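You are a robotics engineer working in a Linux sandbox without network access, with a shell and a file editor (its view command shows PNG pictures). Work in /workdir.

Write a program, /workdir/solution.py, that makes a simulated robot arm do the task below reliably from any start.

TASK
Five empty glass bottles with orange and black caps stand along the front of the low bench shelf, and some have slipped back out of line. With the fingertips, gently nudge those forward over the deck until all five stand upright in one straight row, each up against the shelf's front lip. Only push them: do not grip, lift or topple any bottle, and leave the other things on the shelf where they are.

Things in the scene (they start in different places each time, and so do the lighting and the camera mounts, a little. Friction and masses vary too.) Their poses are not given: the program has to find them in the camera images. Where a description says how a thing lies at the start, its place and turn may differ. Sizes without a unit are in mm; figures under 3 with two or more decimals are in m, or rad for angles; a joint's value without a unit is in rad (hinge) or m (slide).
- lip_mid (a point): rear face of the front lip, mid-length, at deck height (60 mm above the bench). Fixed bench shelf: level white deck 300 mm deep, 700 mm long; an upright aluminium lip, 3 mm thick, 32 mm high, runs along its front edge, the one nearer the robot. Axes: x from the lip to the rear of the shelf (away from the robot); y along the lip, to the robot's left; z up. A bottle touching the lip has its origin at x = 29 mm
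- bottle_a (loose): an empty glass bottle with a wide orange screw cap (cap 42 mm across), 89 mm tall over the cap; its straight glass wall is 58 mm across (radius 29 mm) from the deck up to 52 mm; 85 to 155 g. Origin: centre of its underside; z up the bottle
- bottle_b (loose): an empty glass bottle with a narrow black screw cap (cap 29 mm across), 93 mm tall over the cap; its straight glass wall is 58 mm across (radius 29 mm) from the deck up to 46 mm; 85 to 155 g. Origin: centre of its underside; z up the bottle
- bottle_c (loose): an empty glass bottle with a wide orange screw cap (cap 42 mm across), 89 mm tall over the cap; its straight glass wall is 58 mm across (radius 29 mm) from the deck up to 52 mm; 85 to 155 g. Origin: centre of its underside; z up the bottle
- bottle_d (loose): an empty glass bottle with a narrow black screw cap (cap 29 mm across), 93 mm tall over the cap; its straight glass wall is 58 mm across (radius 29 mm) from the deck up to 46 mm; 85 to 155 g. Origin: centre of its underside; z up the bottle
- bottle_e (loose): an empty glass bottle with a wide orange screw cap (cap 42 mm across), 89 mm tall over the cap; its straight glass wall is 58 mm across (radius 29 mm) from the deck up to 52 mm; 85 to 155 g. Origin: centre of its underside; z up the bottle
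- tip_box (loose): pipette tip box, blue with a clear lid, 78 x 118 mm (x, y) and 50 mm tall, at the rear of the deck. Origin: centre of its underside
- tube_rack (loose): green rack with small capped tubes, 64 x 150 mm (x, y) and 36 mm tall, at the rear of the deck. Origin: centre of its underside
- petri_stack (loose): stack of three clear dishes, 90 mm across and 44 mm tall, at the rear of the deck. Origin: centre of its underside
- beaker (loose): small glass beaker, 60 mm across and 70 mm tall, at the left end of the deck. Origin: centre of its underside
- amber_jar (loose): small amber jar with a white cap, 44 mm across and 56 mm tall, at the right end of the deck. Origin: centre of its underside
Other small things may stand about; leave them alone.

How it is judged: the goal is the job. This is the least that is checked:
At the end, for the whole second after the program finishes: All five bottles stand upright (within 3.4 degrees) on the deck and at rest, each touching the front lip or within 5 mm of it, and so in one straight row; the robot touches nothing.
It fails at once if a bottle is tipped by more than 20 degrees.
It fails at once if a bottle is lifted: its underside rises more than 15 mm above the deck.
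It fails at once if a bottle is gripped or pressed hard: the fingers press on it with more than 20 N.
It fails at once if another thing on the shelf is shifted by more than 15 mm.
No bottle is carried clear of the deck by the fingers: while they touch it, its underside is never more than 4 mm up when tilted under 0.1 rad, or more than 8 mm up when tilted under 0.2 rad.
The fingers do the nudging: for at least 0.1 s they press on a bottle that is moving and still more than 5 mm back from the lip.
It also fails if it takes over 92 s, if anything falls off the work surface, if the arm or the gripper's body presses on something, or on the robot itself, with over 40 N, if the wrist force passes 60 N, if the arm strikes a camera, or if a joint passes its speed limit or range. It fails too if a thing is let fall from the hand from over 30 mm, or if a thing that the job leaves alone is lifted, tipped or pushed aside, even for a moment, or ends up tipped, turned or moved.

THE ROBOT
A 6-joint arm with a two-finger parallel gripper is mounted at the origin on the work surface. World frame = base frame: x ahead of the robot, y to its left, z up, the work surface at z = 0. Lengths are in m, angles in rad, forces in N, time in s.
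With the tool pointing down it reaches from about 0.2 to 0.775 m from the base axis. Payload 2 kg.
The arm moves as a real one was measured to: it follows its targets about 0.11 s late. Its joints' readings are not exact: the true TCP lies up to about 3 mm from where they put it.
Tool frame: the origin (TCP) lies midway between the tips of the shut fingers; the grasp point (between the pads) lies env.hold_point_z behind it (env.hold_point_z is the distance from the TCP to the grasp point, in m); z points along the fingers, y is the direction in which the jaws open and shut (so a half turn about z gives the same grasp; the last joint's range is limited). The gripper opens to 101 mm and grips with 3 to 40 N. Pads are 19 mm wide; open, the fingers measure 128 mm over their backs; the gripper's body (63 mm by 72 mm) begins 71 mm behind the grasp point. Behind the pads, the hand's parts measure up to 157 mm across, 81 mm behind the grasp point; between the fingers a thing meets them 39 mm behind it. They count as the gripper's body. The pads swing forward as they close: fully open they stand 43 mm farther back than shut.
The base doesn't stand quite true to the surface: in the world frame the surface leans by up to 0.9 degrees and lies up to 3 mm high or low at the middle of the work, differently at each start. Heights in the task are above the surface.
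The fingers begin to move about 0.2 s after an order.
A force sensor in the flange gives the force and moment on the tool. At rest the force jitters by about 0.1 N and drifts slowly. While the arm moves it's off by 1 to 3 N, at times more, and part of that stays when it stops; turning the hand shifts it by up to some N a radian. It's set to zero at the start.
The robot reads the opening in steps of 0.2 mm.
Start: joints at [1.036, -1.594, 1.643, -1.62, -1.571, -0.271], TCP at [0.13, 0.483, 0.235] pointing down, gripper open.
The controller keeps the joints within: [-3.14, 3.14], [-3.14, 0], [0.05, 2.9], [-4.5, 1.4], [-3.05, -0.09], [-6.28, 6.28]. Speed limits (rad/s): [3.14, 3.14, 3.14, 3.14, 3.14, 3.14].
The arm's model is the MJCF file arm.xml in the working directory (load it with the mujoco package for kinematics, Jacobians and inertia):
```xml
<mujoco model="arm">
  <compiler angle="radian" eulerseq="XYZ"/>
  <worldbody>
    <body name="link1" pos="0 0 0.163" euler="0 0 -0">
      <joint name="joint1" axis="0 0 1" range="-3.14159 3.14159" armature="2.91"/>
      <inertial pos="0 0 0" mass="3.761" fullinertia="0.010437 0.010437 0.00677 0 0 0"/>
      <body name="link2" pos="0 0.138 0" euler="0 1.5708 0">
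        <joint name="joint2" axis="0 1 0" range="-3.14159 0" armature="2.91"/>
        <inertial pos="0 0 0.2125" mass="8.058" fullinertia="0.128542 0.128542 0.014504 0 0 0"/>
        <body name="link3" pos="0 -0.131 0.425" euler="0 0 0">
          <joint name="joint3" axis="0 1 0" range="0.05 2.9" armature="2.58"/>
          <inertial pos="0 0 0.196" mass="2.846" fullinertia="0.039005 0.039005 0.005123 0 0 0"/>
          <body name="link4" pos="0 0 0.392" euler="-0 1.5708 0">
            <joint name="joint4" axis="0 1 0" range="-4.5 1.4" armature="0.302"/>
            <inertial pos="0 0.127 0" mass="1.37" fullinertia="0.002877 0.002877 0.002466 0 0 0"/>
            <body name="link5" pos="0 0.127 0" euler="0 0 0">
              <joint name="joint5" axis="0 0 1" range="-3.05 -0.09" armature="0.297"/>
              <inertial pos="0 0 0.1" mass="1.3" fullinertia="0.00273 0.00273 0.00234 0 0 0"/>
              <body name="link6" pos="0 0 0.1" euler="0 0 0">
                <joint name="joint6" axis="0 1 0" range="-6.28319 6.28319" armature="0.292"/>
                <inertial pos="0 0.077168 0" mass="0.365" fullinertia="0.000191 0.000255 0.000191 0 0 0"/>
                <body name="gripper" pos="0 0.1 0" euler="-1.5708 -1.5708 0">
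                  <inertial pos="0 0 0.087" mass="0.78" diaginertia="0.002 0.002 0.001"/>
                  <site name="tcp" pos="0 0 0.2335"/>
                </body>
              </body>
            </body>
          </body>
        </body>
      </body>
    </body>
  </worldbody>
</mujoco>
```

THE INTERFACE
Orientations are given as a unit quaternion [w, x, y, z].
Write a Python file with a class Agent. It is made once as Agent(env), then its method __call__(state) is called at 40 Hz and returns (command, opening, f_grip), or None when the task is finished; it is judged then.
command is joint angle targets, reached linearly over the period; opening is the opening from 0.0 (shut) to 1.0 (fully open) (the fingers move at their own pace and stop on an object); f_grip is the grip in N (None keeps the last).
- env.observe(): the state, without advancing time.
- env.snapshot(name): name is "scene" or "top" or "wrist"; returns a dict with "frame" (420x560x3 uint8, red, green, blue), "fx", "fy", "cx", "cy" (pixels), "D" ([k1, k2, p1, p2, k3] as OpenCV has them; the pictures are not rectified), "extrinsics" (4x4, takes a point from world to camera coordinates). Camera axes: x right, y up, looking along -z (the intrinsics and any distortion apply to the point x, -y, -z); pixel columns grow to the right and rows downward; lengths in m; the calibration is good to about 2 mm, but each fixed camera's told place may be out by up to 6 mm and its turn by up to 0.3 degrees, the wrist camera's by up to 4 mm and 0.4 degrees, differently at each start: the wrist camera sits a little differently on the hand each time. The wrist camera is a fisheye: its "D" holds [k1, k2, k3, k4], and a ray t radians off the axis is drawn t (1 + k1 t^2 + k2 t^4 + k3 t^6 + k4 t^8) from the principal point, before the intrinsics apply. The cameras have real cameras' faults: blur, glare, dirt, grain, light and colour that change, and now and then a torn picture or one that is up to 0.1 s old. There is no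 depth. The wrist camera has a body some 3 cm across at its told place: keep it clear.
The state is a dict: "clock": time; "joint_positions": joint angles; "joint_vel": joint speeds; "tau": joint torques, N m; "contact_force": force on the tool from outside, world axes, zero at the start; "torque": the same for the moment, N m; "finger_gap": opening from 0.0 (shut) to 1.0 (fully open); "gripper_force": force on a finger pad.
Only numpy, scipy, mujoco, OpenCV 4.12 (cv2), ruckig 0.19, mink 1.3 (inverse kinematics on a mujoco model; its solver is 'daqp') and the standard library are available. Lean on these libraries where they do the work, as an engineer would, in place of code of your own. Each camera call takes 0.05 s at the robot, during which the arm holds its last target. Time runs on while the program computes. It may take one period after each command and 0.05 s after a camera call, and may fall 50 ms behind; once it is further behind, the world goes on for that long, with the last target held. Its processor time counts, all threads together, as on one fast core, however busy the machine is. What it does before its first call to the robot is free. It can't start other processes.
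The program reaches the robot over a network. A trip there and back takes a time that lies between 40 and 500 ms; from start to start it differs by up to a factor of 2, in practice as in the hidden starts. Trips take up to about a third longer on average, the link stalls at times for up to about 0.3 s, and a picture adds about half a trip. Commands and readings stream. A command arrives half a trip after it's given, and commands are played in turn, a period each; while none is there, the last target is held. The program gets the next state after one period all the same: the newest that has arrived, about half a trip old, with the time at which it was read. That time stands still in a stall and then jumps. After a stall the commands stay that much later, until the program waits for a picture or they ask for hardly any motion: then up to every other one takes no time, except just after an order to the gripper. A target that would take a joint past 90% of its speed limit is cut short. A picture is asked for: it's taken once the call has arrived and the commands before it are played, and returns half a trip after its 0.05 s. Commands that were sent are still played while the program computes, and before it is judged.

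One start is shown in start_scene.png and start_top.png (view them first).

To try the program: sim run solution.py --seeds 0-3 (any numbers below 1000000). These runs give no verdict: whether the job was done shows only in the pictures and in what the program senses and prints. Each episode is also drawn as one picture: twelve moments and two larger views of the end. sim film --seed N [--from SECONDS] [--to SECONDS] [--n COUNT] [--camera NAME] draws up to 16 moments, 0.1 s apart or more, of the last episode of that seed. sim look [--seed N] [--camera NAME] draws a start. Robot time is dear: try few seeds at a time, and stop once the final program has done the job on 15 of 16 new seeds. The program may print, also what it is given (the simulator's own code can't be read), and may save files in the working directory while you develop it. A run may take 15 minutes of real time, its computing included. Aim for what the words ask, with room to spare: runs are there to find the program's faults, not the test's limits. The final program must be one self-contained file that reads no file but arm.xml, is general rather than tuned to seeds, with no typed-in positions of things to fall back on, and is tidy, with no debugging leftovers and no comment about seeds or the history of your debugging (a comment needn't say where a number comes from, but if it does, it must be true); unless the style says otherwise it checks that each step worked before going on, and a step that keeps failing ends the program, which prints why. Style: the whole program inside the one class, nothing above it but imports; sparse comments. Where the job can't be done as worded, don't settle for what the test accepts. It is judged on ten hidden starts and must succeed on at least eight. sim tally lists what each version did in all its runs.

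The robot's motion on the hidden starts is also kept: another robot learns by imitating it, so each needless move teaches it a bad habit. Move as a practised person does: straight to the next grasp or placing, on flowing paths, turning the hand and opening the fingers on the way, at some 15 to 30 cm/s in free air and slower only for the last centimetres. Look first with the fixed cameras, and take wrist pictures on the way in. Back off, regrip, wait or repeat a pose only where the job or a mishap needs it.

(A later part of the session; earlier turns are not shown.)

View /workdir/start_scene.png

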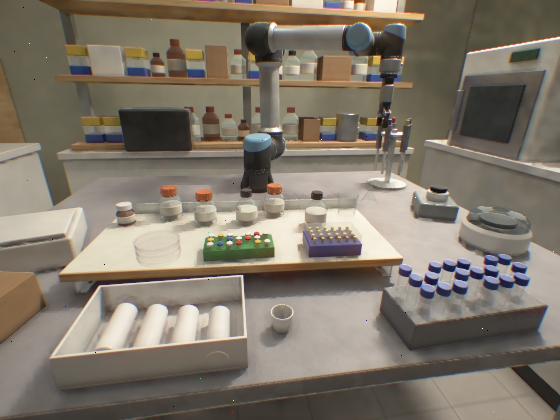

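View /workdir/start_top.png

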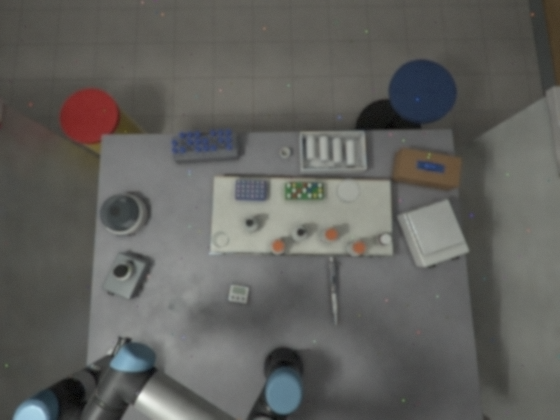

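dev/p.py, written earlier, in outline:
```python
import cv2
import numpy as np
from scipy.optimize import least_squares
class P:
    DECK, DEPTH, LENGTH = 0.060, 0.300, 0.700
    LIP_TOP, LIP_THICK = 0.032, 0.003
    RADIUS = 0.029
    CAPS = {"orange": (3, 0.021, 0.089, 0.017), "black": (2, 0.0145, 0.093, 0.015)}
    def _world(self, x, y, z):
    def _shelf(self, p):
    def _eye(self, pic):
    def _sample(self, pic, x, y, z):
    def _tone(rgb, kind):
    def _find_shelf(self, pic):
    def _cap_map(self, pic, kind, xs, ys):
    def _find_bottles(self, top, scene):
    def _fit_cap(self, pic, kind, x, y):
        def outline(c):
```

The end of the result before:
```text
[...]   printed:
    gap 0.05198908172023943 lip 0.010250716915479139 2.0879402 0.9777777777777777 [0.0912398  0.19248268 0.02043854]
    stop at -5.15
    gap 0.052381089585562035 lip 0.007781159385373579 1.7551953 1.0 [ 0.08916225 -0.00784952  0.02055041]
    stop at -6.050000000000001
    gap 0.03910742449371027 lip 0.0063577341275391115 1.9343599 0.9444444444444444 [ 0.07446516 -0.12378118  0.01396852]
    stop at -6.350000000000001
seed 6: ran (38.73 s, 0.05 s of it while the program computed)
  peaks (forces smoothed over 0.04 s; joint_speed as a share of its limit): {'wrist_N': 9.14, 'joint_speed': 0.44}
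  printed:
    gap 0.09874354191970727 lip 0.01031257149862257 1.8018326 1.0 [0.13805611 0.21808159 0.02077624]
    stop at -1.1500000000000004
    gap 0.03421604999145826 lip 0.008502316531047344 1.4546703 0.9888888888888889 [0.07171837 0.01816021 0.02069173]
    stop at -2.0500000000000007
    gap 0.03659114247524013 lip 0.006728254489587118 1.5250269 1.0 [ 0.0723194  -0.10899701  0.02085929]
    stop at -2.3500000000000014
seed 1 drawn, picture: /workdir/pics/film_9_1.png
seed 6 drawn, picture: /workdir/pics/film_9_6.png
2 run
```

```bash
cd /workdir; cat > dev/t3.py <<'E'
import pickle,glob,cv2,numpy as np,mujoco,sys
from p import P
np.set_printoptions(precision=2,suppress=True,linewidth=200)
m=mujoco.MjModel.from_xml_path('arm.xml'); D=mujoco.MjData(m)
rows=[]
for f in sorted(glob.glob('data/k_*.pkl')):
    d=pickle.load(open(f,'rb')); a=P(); a.origin,a.yaw=d['origin'],d['yaw']; n=a._world(1,0,0)-a.origin
    print(f); cnt=0; prev=''
    for i,(tag,pose,st) in enumerate(d['log']):
        if tag!=prev and tag=='push': cnt+=1
        prev=tag
        if cnt==1 and tag!='free' and i%5==0:
            D.qpos[:]=st['joint_positions']; mujoco.mj_kinematics(m,D); p=a._shelf(D.site_xpos[0]); x=d['x'][0][0]
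            print(tag,'%.2f cmd %.2f meas %.2f z %.1f Fx %.2f Fz %.2f'%(st['clock'],(a._shelf(pose[:3])[0]-x)*1e3,(p[0]-x)*1e3,p[2]*1e3,st['contact_force']@n,st['contact_force'][2]),st['gripper_force'],'%.3f'%st['finger_gap'])
    rows.append(np.hstack([w['frame'] for w in d['wrist'][:2]+d['wrist'][-1:]]))
cv2.imwrite('pics/v.png',np.vstack(rows)[...,::-1])
E
python dev/t3.py
```

View /workdir/pics/v.png

View /workdir/pics/film_9_6.png

```text
data/k_1799220448862.pkl
push 3.71 cmd 105.89 meas 103.75 z 115.1 Fx -7.98 Fz 0.95 0.0 0.120
push 4.22 cmd 105.91 meas 105.89 z 115.0 Fx -8.09 Fz 0.79 0.0 0.120
push 4.34 cmd 106.13 meas 105.90 z 115.0 Fx -8.08 Fz 0.71 0.0 0.120
push 4.47 cmd 106.69 meas 105.90 z 114.9 Fx -7.96 Fz 0.71 0.0 0.120
push 4.60 cmd 107.45 meas 106.01 z 113.9 Fx -8.36 Fz 1.65 0.0 0.120
push 4.72 cmd 108.23 meas 106.36 z 108.4 Fx -8.10 Fz 1.86 0.0 0.120
push 4.84 cmd 109.01 meas 106.92 z 97.8 Fx -7.16 Fz 1.36 0.0 0.120
push 4.97 cmd 109.74 meas 107.66 z 82.5 Fx -7.67 Fz 1.17 0.0 0.120
push 5.10 cmd 109.50 meas 108.36 z 69.2 Fx -6.80 Fz 1.01 0.0 0.120
push 5.21 cmd 106.05 meas 109.01 z 56.6 Fx -8.44 Fz 1.10 0.0 0.120
push 5.35 cmd 99.48 meas 109.72 z 39.8 Fx -7.15 Fz 0.42 0.0 0.120
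push 5.47 cmd 92.02 meas 109.05 z 27.2 Fx -6.58 Fz 1.47 0.0 0.120
push 5.60 cmd 84.52 meas 105.35 z 20.1 Fx -7.59 Fz 1.17 0.0 0.120
push 5.72 cmd 77.02 meas 99.03 z 18.2 Fx -7.73 Fz 1.59 0.0 0.120
push 5.84 cmd 69.52 meas 92.28 z 18.0 Fx -7.96 Fz 0.97 0.03118465425444304 0.120
push 5.97 cmd 62.02 meas 84.31 z 18.0 Fx -7.47 Fz 1.24 0.095744369817794 0.120
push 6.09 cmd 54.52 meas 77.32 z 18.0 Fx -8.16 Fz 2.73 0.09651782327694036 0.120
push 6.21 cmd 47.02 meas 70.32 z 18.0 Fx -7.97 Fz 2.32 0.10258293392382711 0.120
push 6.35 cmd 39.52 meas 61.82 z 18.0 Fx -7.72 Fz 1.51 0.10334144848570759 0.120
push 6.47 cmd 32.02 meas 54.32 z 18.0 Fx -7.65 Fz 0.84 0.1033531999371462 0.120
push 6.59 cmd 24.52 meas 47.32 z 18.0 Fx -7.67 Fz 0.69 0.10348447927185589 0.120
push 6.72 cmd 17.16 meas 39.32 z 18.0 Fx -6.86 Fz 1.25 0.10383109801068713 0.120
push 6.84 cmd 11.16 meas 32.32 z 18.0 Fx -6.90 Fz 1.67 0.10431511353658607 0.120
push 6.97 cmd 8.45 meas 24.32 z 18.0 Fx -7.44 Fz 2.03 0.10425894276977488 0.120
push 7.09 cmd 8.01 meas 17.53 z 18.0 Fx -8.13 Fz 1.48 0.09885077152091526 0.120
creep 7.22 cmd 7.90 meas 11.41 z 18.1 Fx -7.76 Fz 1.00 0.09159038144616716 0.120
creep 7.35 cmd 7.65 meas 8.76 z 18.1 Fx -7.93 Fz 1.64 0.09526922089321488 0.120
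creep 7.47 cmd 7.40 meas 8.11 z 18.0 Fx -7.35 Fz 1.24 0.1037418887358399 0.120
creep 7.59 cmd 7.15 meas 7.92 z 18.0 Fx -7.54 Fz 1.65 0.10518561321532616 0.120
creep 7.72 cmd 6.90 meas 7.67 z 18.0 Fx -7.15 Fz 1.83 0.10373886201819005 0.120
creep 7.85 cmd 6.65 meas 7.41 z 18.0 Fx -7.31 Fz 1.55 0.1035908688049858 0.120
creep 7.97 cmd 6.40 meas 7.18 z 18.0 Fx -7.13 Fz 1.58 0.10414822959205594 0.120
creep 8.09 cmd 6.15 meas 6.94 z 18.0 Fx -7.32 Fz 1.53 0.10457925818855074 0.120
creep 8.22 cmd 5.90 meas 6.68 z 18.0 Fx -7.37 Fz 1.47 0.10296224928652009 0.120
creep 8.35 cmd 5.65 meas 6.43 z 18.0 Fx -7.47 Fz 1.49 0.10341191392228666 0.120
creep 8.47 cmd 5.40 meas 6.18 z 18.0 Fx -7.47 Fz 1.49 0.10336901260927789 0.120
creep 8.60 cmd 5.15 meas 5.92 z 18.0 Fx -7.57 Fz 1.55 0.10375783683798545 0.120
creep 8.72 cmd 4.90 meas 5.68 z 18.0 Fx -7.47 Fz 1.63 0.10397578846379929 0.120
creep 8.85 cmd 4.65 meas 5.41 z 18.0 Fx -7.56 Fz 1.73 0.10352873548868047 0.120
creep 8.97 cmd 4.40 meas 5.15 z 18.0 Fx -7.43 Fz 1.43 0.10298220776746803 0.120
creep 9.10 cmd 4.15 meas 4.90 z 18.0 Fx -7.32 Fz 1.50 0.10312272417536406 0.120
creep 9.22 cmd 3.90 meas 4.67 z 18.0 Fx -7.41 Fz 1.30 0.10376523334059584 0.120
creep 9.35 cmd 3.65 meas 4.42 z 18.0 Fx -7.10 Fz 1.05 0.10377508695228244 0.120
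creep 9.47 cmd 3.40 meas 4.18 z 18.0 Fx -7.39 Fz 1.15 0.10379339006362898 0.120
creep 9.60 cmd 3.15 meas 3.91 z 18.0 Fx -7.00 Fz 1.36 0.10458193804254279 0.120
creep 9.72 cmd 2.90 meas 3.65 z 18.0 Fx -7.35 Fz 1.40 0.1043517756846768 0.120
creep 9.84 cmd 2.65 meas 3.44 z 18.0 Fx -7.19 Fz 1.27 0.1046156009437027 0.120
creep 9.97 cmd 2.40 meas 3.18 z 18.0 Fx -7.41 Fz 1.25 0.1040856173466409 0.120
creep 10.10 cmd 2.15 meas 2.92 z 18.0 Fx -7.42 Fz 1.48 0.10358509044351649 0.120
creep 10.21 cmd 1.90 meas 2.70 z 18.0 Fx -7.42 Fz 1.52 0.1042536719370446 0.120
creep 10.34 cmd 1.65 meas 2.44 z 18.0 Fx -7.54 Fz 1.49 0.10417566234934839 0.120
creep 10.47 cmd 1.40 meas 2.18 z 18.0 Fx -7.57 Fz 1.44 0.10434283929043886 0.120
creep 10.59 cmd 1.15 meas 1.93 z 18.0 Fx -7.64 Fz 1.53 0.10338906975221107 0.120
creep 10.72 cmd 0.90 meas 1.68 z 18.0 Fx -7.69 Fz 1.64 0.10290569382220838 0.120
creep 10.84 cmd 0.65 meas 1.43 z 18.0 Fx -7.60 Fz 1.49 0.10357866678532446 0.120
creep 10.97 cmd 0.40 meas 1.17 z 18.0 Fx -7.92 Fz 1.54 0.10390805782776624 0.120
creep 11.10 cmd 0.15 meas 0.91 z 18.0 Fx -7.80 Fz 1.48 0.10390900110223811 0.120
creep 11.22 cmd -0.10 meas 0.71 z 18.1 Fx -7.17 Fz 1.59 0.36068503779461025 0.120
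creep 11.35 cmd -0.35 meas 0.59 z 18.1 Fx -6.04 Fz 1.22 0.855756356868369 0.120
creep 11.46 cmd -0.60 meas 0.50 z 18.1 Fx -5.14 Fz 1.06 1.346549855359136 0.120
creep 11.60 cmd -0.85 meas 0.40 z 18.2 Fx -3.81 Fz 0.57 2.010540563625227 0.120
creep 11.72 cmd -1.10 meas 0.32 z 18.2 Fx -2.30 Fz 0.68 2.5633664345753004 0.120
hold 11.85 cmd -1.10 meas 0.24 z 18.3 Fx -0.90 Fz 0.60 3.1710194703146044 0.120
hold 11.97 cmd -1.10 meas 0.17 z 18.3 Fx -0.13 Fz 0.35 3.7803087834254256 0.120
hold 12.10 cmd -1.10 meas 0.12 z 18.4 Fx 0.66 Fz -0.03 4.176249689435281 0.120
hold 12.22 cmd -1.10 meas 0.12 z 18.4 Fx 0.91 Fz 0.15 4.220418749555392 0.120
hold 12.22 cmd -1.10 meas 0.12 z 18.4 Fx 0.91 Fz 0.15 4.220418749555392 0.120
hold 12.47 cmd -1.10 meas 0.13 z 18.4 Fx 0.64 Fz 0.02 4.225076366628855 0.120
data/k_1799220454313.pkl
push 3.44 cmd 54.95 meas 54.95 z 115.0 Fx 1.42 Fz -0.84 0.0 0.120
push 3.58 cmd 55.03 meas 54.94 z 115.0 Fx 1.64 Fz -0.79 0.0 0.120
push 3.69 cmd 55.54 meas 54.96 z 115.0 Fx 1.43 Fz -0.84 0.0 0.120
push 3.83 cmd 56.67 meas 55.06 z 114.3 Fx 1.53 Fz -1.10 0.0 0.120
push 3.95 cmd 58.06 meas 55.55 z 110.0 Fx 0.68 Fz -1.37 0.0 0.120
push 4.07 cmd 59.47 meas 56.47 z 100.6 Fx 2.02 Fz -0.23 0.0 0.120
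push 4.20 cmd 60.88 meas 57.82 z 85.8 Fx 1.30 Fz -0.52 0.0 0.120
push 4.32 cmd 62.19 meas 59.10 z 72.0 Fx 2.37 Fz -0.90 0.0 0.120
push 4.44 cmd 62.19 meas 60.52 z 57.2 Fx 1.47 Fz 0.00 0.0 0.120
push 4.57 cmd 58.48 meas 61.84 z 42.5 Fx 2.58 Fz -0.36 0.0 0.120
push 4.69 cmd 51.72 meas 62.15 z 29.2 Fx 2.50 Fz -1.69 0.0 0.120
push 4.82 cmd 44.25 meas 59.46 z 21.0 Fx 2.15 Fz -1.18 0.0 0.120
push 4.95 cmd 36.75 meas 53.17 z 18.3 Fx 1.42 Fz -1.14 0.0 0.120
push 5.07 cmd 29.25 meas 46.50 z 18.0 Fx 1.51 Fz -0.63 0.0 0.120
push 5.19 cmd 21.75 meas 39.04 z 18.0 Fx 2.25 Fz 0.33 0.13880924285331275 0.120
push 5.33 cmd 14.66 meas 31.06 z 18.0 Fx 1.38 Fz -0.09 0.1240222574051586 0.120
push 5.44 cmd 9.76 meas 24.07 z 18.0 Fx 2.29 Fz -0.63 0.1266179519581101 0.120
push 5.57 cmd 8.16 meas 16.84 z 18.0 Fx 3.39 Fz 0.02 0.12246240782360474 0.120
push 5.69 cmd 8.00 meas 11.27 z 18.1 Fx 1.60 Fz -0.84 0.1151096697866194 0.120
creep 5.82 cmd 7.80 meas 8.73 z 18.1 Fx 1.77 Fz -0.83 0.12222182328656572 0.120
creep 5.94 cmd 7.55 meas 8.13 z 18.1 Fx 1.82 Fz -0.42 0.1328788094195943 0.120
creep 6.07 cmd 7.30 meas 7.92 z 18.0 Fx 1.99 Fz -0.46 0.13180550594768192 0.120
creep 6.19 cmd 7.05 meas 7.67 z 18.0 Fx 1.91 Fz -0.64 0.13305422328585337 0.120
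creep 6.33 cmd 6.80 meas 7.40 z 18.0 Fx 1.74 Fz -0.68 0.13250098755790418 0.120
creep 6.44 cmd 6.55 meas 7.18 z 18.0 Fx 1.79 Fz -0.63 0.13265345020286645 0.120
creep 6.56 cmd 6.30 meas 6.94 z 18.0 Fx 2.02 Fz -0.53 0.13279984372459808 0.120
creep 6.70 cmd 6.05 meas 6.66 z 18.0 Fx 1.77 Fz -0.42 0.13355061278517155 0.120
creep 6.83 cmd 5.80 meas 6.40 z 18.0 Fx 1.98 Fz -0.39 0.1322989181439027 0.120
creep 6.95 cmd 5.55 meas 6.16 z 18.0 Fx 2.08 Fz -0.56 0.1323215792288579 0.120
creep 7.07 cmd 5.30 meas 5.92 z 18.0 Fx 2.37 Fz -0.56 0.13256304048880452 0.120
creep 7.19 cmd 5.05 meas 5.68 z 18.0 Fx 1.84 Fz -0.45 0.1328170591069977 0.120
creep 7.32 cmd 4.80 meas 5.42 z 18.0 Fx 2.02 Fz -0.27 0.13365852120656996 0.120
creep 7.44 cmd 4.55 meas 5.17 z 18.0 Fx 1.77 Fz -0.26 0.13194978060838025 0.120
creep 7.56 cmd 4.30 meas 4.95 z 18.0 Fx 1.88 Fz -0.44 0.13286540719562367 0.120
creep 7.69 cmd 4.05 meas 4.68 z 18.0 Fx 1.95 Fz -0.55 0.13269489520965294 0.120
creep 7.82 cmd 3.80 meas 4.42 z 18.0 Fx 1.99 Fz 0.10 0.1324033624068477 0.120
creep 7.94 cmd 3.55 meas 4.18 z 18.0 Fx 2.26 Fz -0.19 0.13301037863186593 0.120
creep 8.07 cmd 3.30 meas 3.91 z 18.0 Fx 2.15 Fz -0.10 0.13240739280632852 0.120
creep 8.19 cmd 3.05 meas 3.68 z 18.0 Fx 2.23 Fz -0.27 0.1328207941459425 0.120
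creep 8.32 cmd 2.80 meas 3.43 z 18.0 Fx 1.95 Fz -0.26 0.13329072162633793 0.120
creep 8.44 cmd 2.55 meas 3.18 z 18.0 Fx 1.99 Fz -0.31 0.1334136426443422 0.120
creep 8.57 cmd 2.30 meas 2.93 z 18.0 Fx 1.90 Fz -0.31 0.1323155651847685 0.120
creep 8.70 cmd 2.05 meas 2.66 z 18.0 Fx 1.92 Fz -0.29 0.13243216856494655 0.120
creep 8.82 cmd 1.80 meas 2.42 z 18.0 Fx 1.89 Fz -0.10 0.13278640112758922 0.120
creep 8.94 cmd 1.55 meas 2.18 z 18.0 Fx 1.73 Fz -0.18 0.13249817926052287 0.120
creep 9.07 cmd 1.30 meas 1.93 z 18.0 Fx 1.92 Fz -0.36 0.13349120967404815 0.120
creep 9.20 cmd 1.05 meas 1.66 z 18.0 Fx 2.11 Fz -0.22 0.13242008100775138 0.120
creep 9.32 cmd 0.80 meas 1.43 z 18.0 Fx 1.95 Fz -0.41 0.1331633296678092 0.120
creep 9.44 cmd 0.55 meas 1.18 z 18.0 Fx 1.83 Fz -0.29 0.13295661039634865 0.120
creep 9.57 cmd 0.30 meas 0.93 z 18.0 Fx 2.18 Fz -0.17 0.1330575711043025 0.120
creep 9.69 cmd 0.05 meas 0.68 z 18.0 Fx 2.40 Fz -0.21 0.1320502224191955 0.120
creep 9.82 cmd -0.20 meas 0.42 z 18.0 Fx 1.95 Fz -0.13 0.1323124092039052 0.120
creep 9.94 cmd -0.45 meas 0.17 z 18.0 Fx 1.79 Fz -0.38 0.1329771602608787 0.120
creep 10.07 cmd -0.70 meas -0.07 z 18.0 Fx 2.06 Fz -0.49 0.13317525952800224 0.120
creep 10.19 cmd -0.95 meas -0.33 z 18.0 Fx 2.19 Fz -0.25 0.1334513145481253 0.120
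creep 10.32 cmd -1.20 meas -0.59 z 18.0 Fx 2.17 Fz -0.22 0.13296919927327622 0.120
creep 10.43 cmd -1.45 meas -0.81 z 18.0 Fx 2.20 Fz -0.00 0.13281163209413194 0.120
creep 10.57 cmd -1.70 meas -1.07 z 18.0 Fx 2.20 Fz -0.57 0.13291009487488736 0.120
creep 10.69 cmd -1.95 meas -1.32 z 18.0 Fx 2.24 Fz -0.45 0.1338360542425221 0.120
creep 10.82 cmd -2.20 meas -1.58 z 18.0 Fx 2.28 Fz -0.43 0.13362735722040497 0.120
creep 10.94 cmd -2.45 meas -1.83 z 18.0 Fx 2.42 Fz -0.21 0.13186330187167528 0.120
creep 11.07 cmd -2.70 meas -2.07 z 18.0 Fx 2.38 Fz -0.38 0.13318039475251453 0.120
creep 11.20 cmd -2.95 meas -2.34 z 18.0 Fx 2.52 Fz -0.47 0.1333128298577435 0.120
creep 11.32 cmd -3.20 meas -2.58 z 18.0 Fx 2.47 Fz -0.39 0.13364418499861586 0.120
creep 11.45 cmd -3.45 meas -2.84 z 18.0 Fx 2.51 Fz -0.60 0.13233577399049068 0.120
creep 11.57 cmd -3.70 meas -3.07 z 18.0 Fx 2.41 Fz -0.83 0.1331871083193903 0.120
creep 11.70 cmd -3.95 meas -3.34 z 18.0 Fx 2.25 Fz -0.70 0.13316819709629613 0.120
creep 11.82 cmd -4.20 meas -3.57 z 18.0 Fx 2.44 Fz -0.72 0.19765657260187197 0.120
creep 11.93 cmd -4.45 meas -3.70 z 18.1 Fx 3.43 Fz -0.74 0.6391440257448266 0.120
creep 12.07 cmd -4.70 meas -3.81 z 18.1 Fx 4.67 Fz -1.35 1.24645821819513 0.120
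creep 12.19 cmd -4.95 meas -3.91 z 18.1 Fx 5.76 Fz -1.38 1.8216985963226762 0.120
hold 12.32 cmd -5.10 meas -3.99 z 18.2 Fx 6.91 Fz -1.51 2.4012548473547213 0.120
hold 12.44 cmd -5.10 meas -4.07 z 18.2 Fx 8.21 Fz -1.38 2.992428748839302 0.120
hold 12.57 cmd -5.10 meas -4.12 z 18.3 Fx 8.92 Fz -1.39 3.3768788386078086 0.120
hold 12.70 cmd -5.10 meas -4.12 z 18.3 Fx 8.90 Fz -1.28 3.420357240465819 0.120
hold 12.82 cmd -5.10 meas -4.12 z 18.3 Fx 9.03 Fz -1.39 3.4248190325160976 0.120
hold 12.94 cmd -5.10 meas -4.12 z 18.3 Fx 8.94 Fz -1.41 3.4252859566913685 0.120
```

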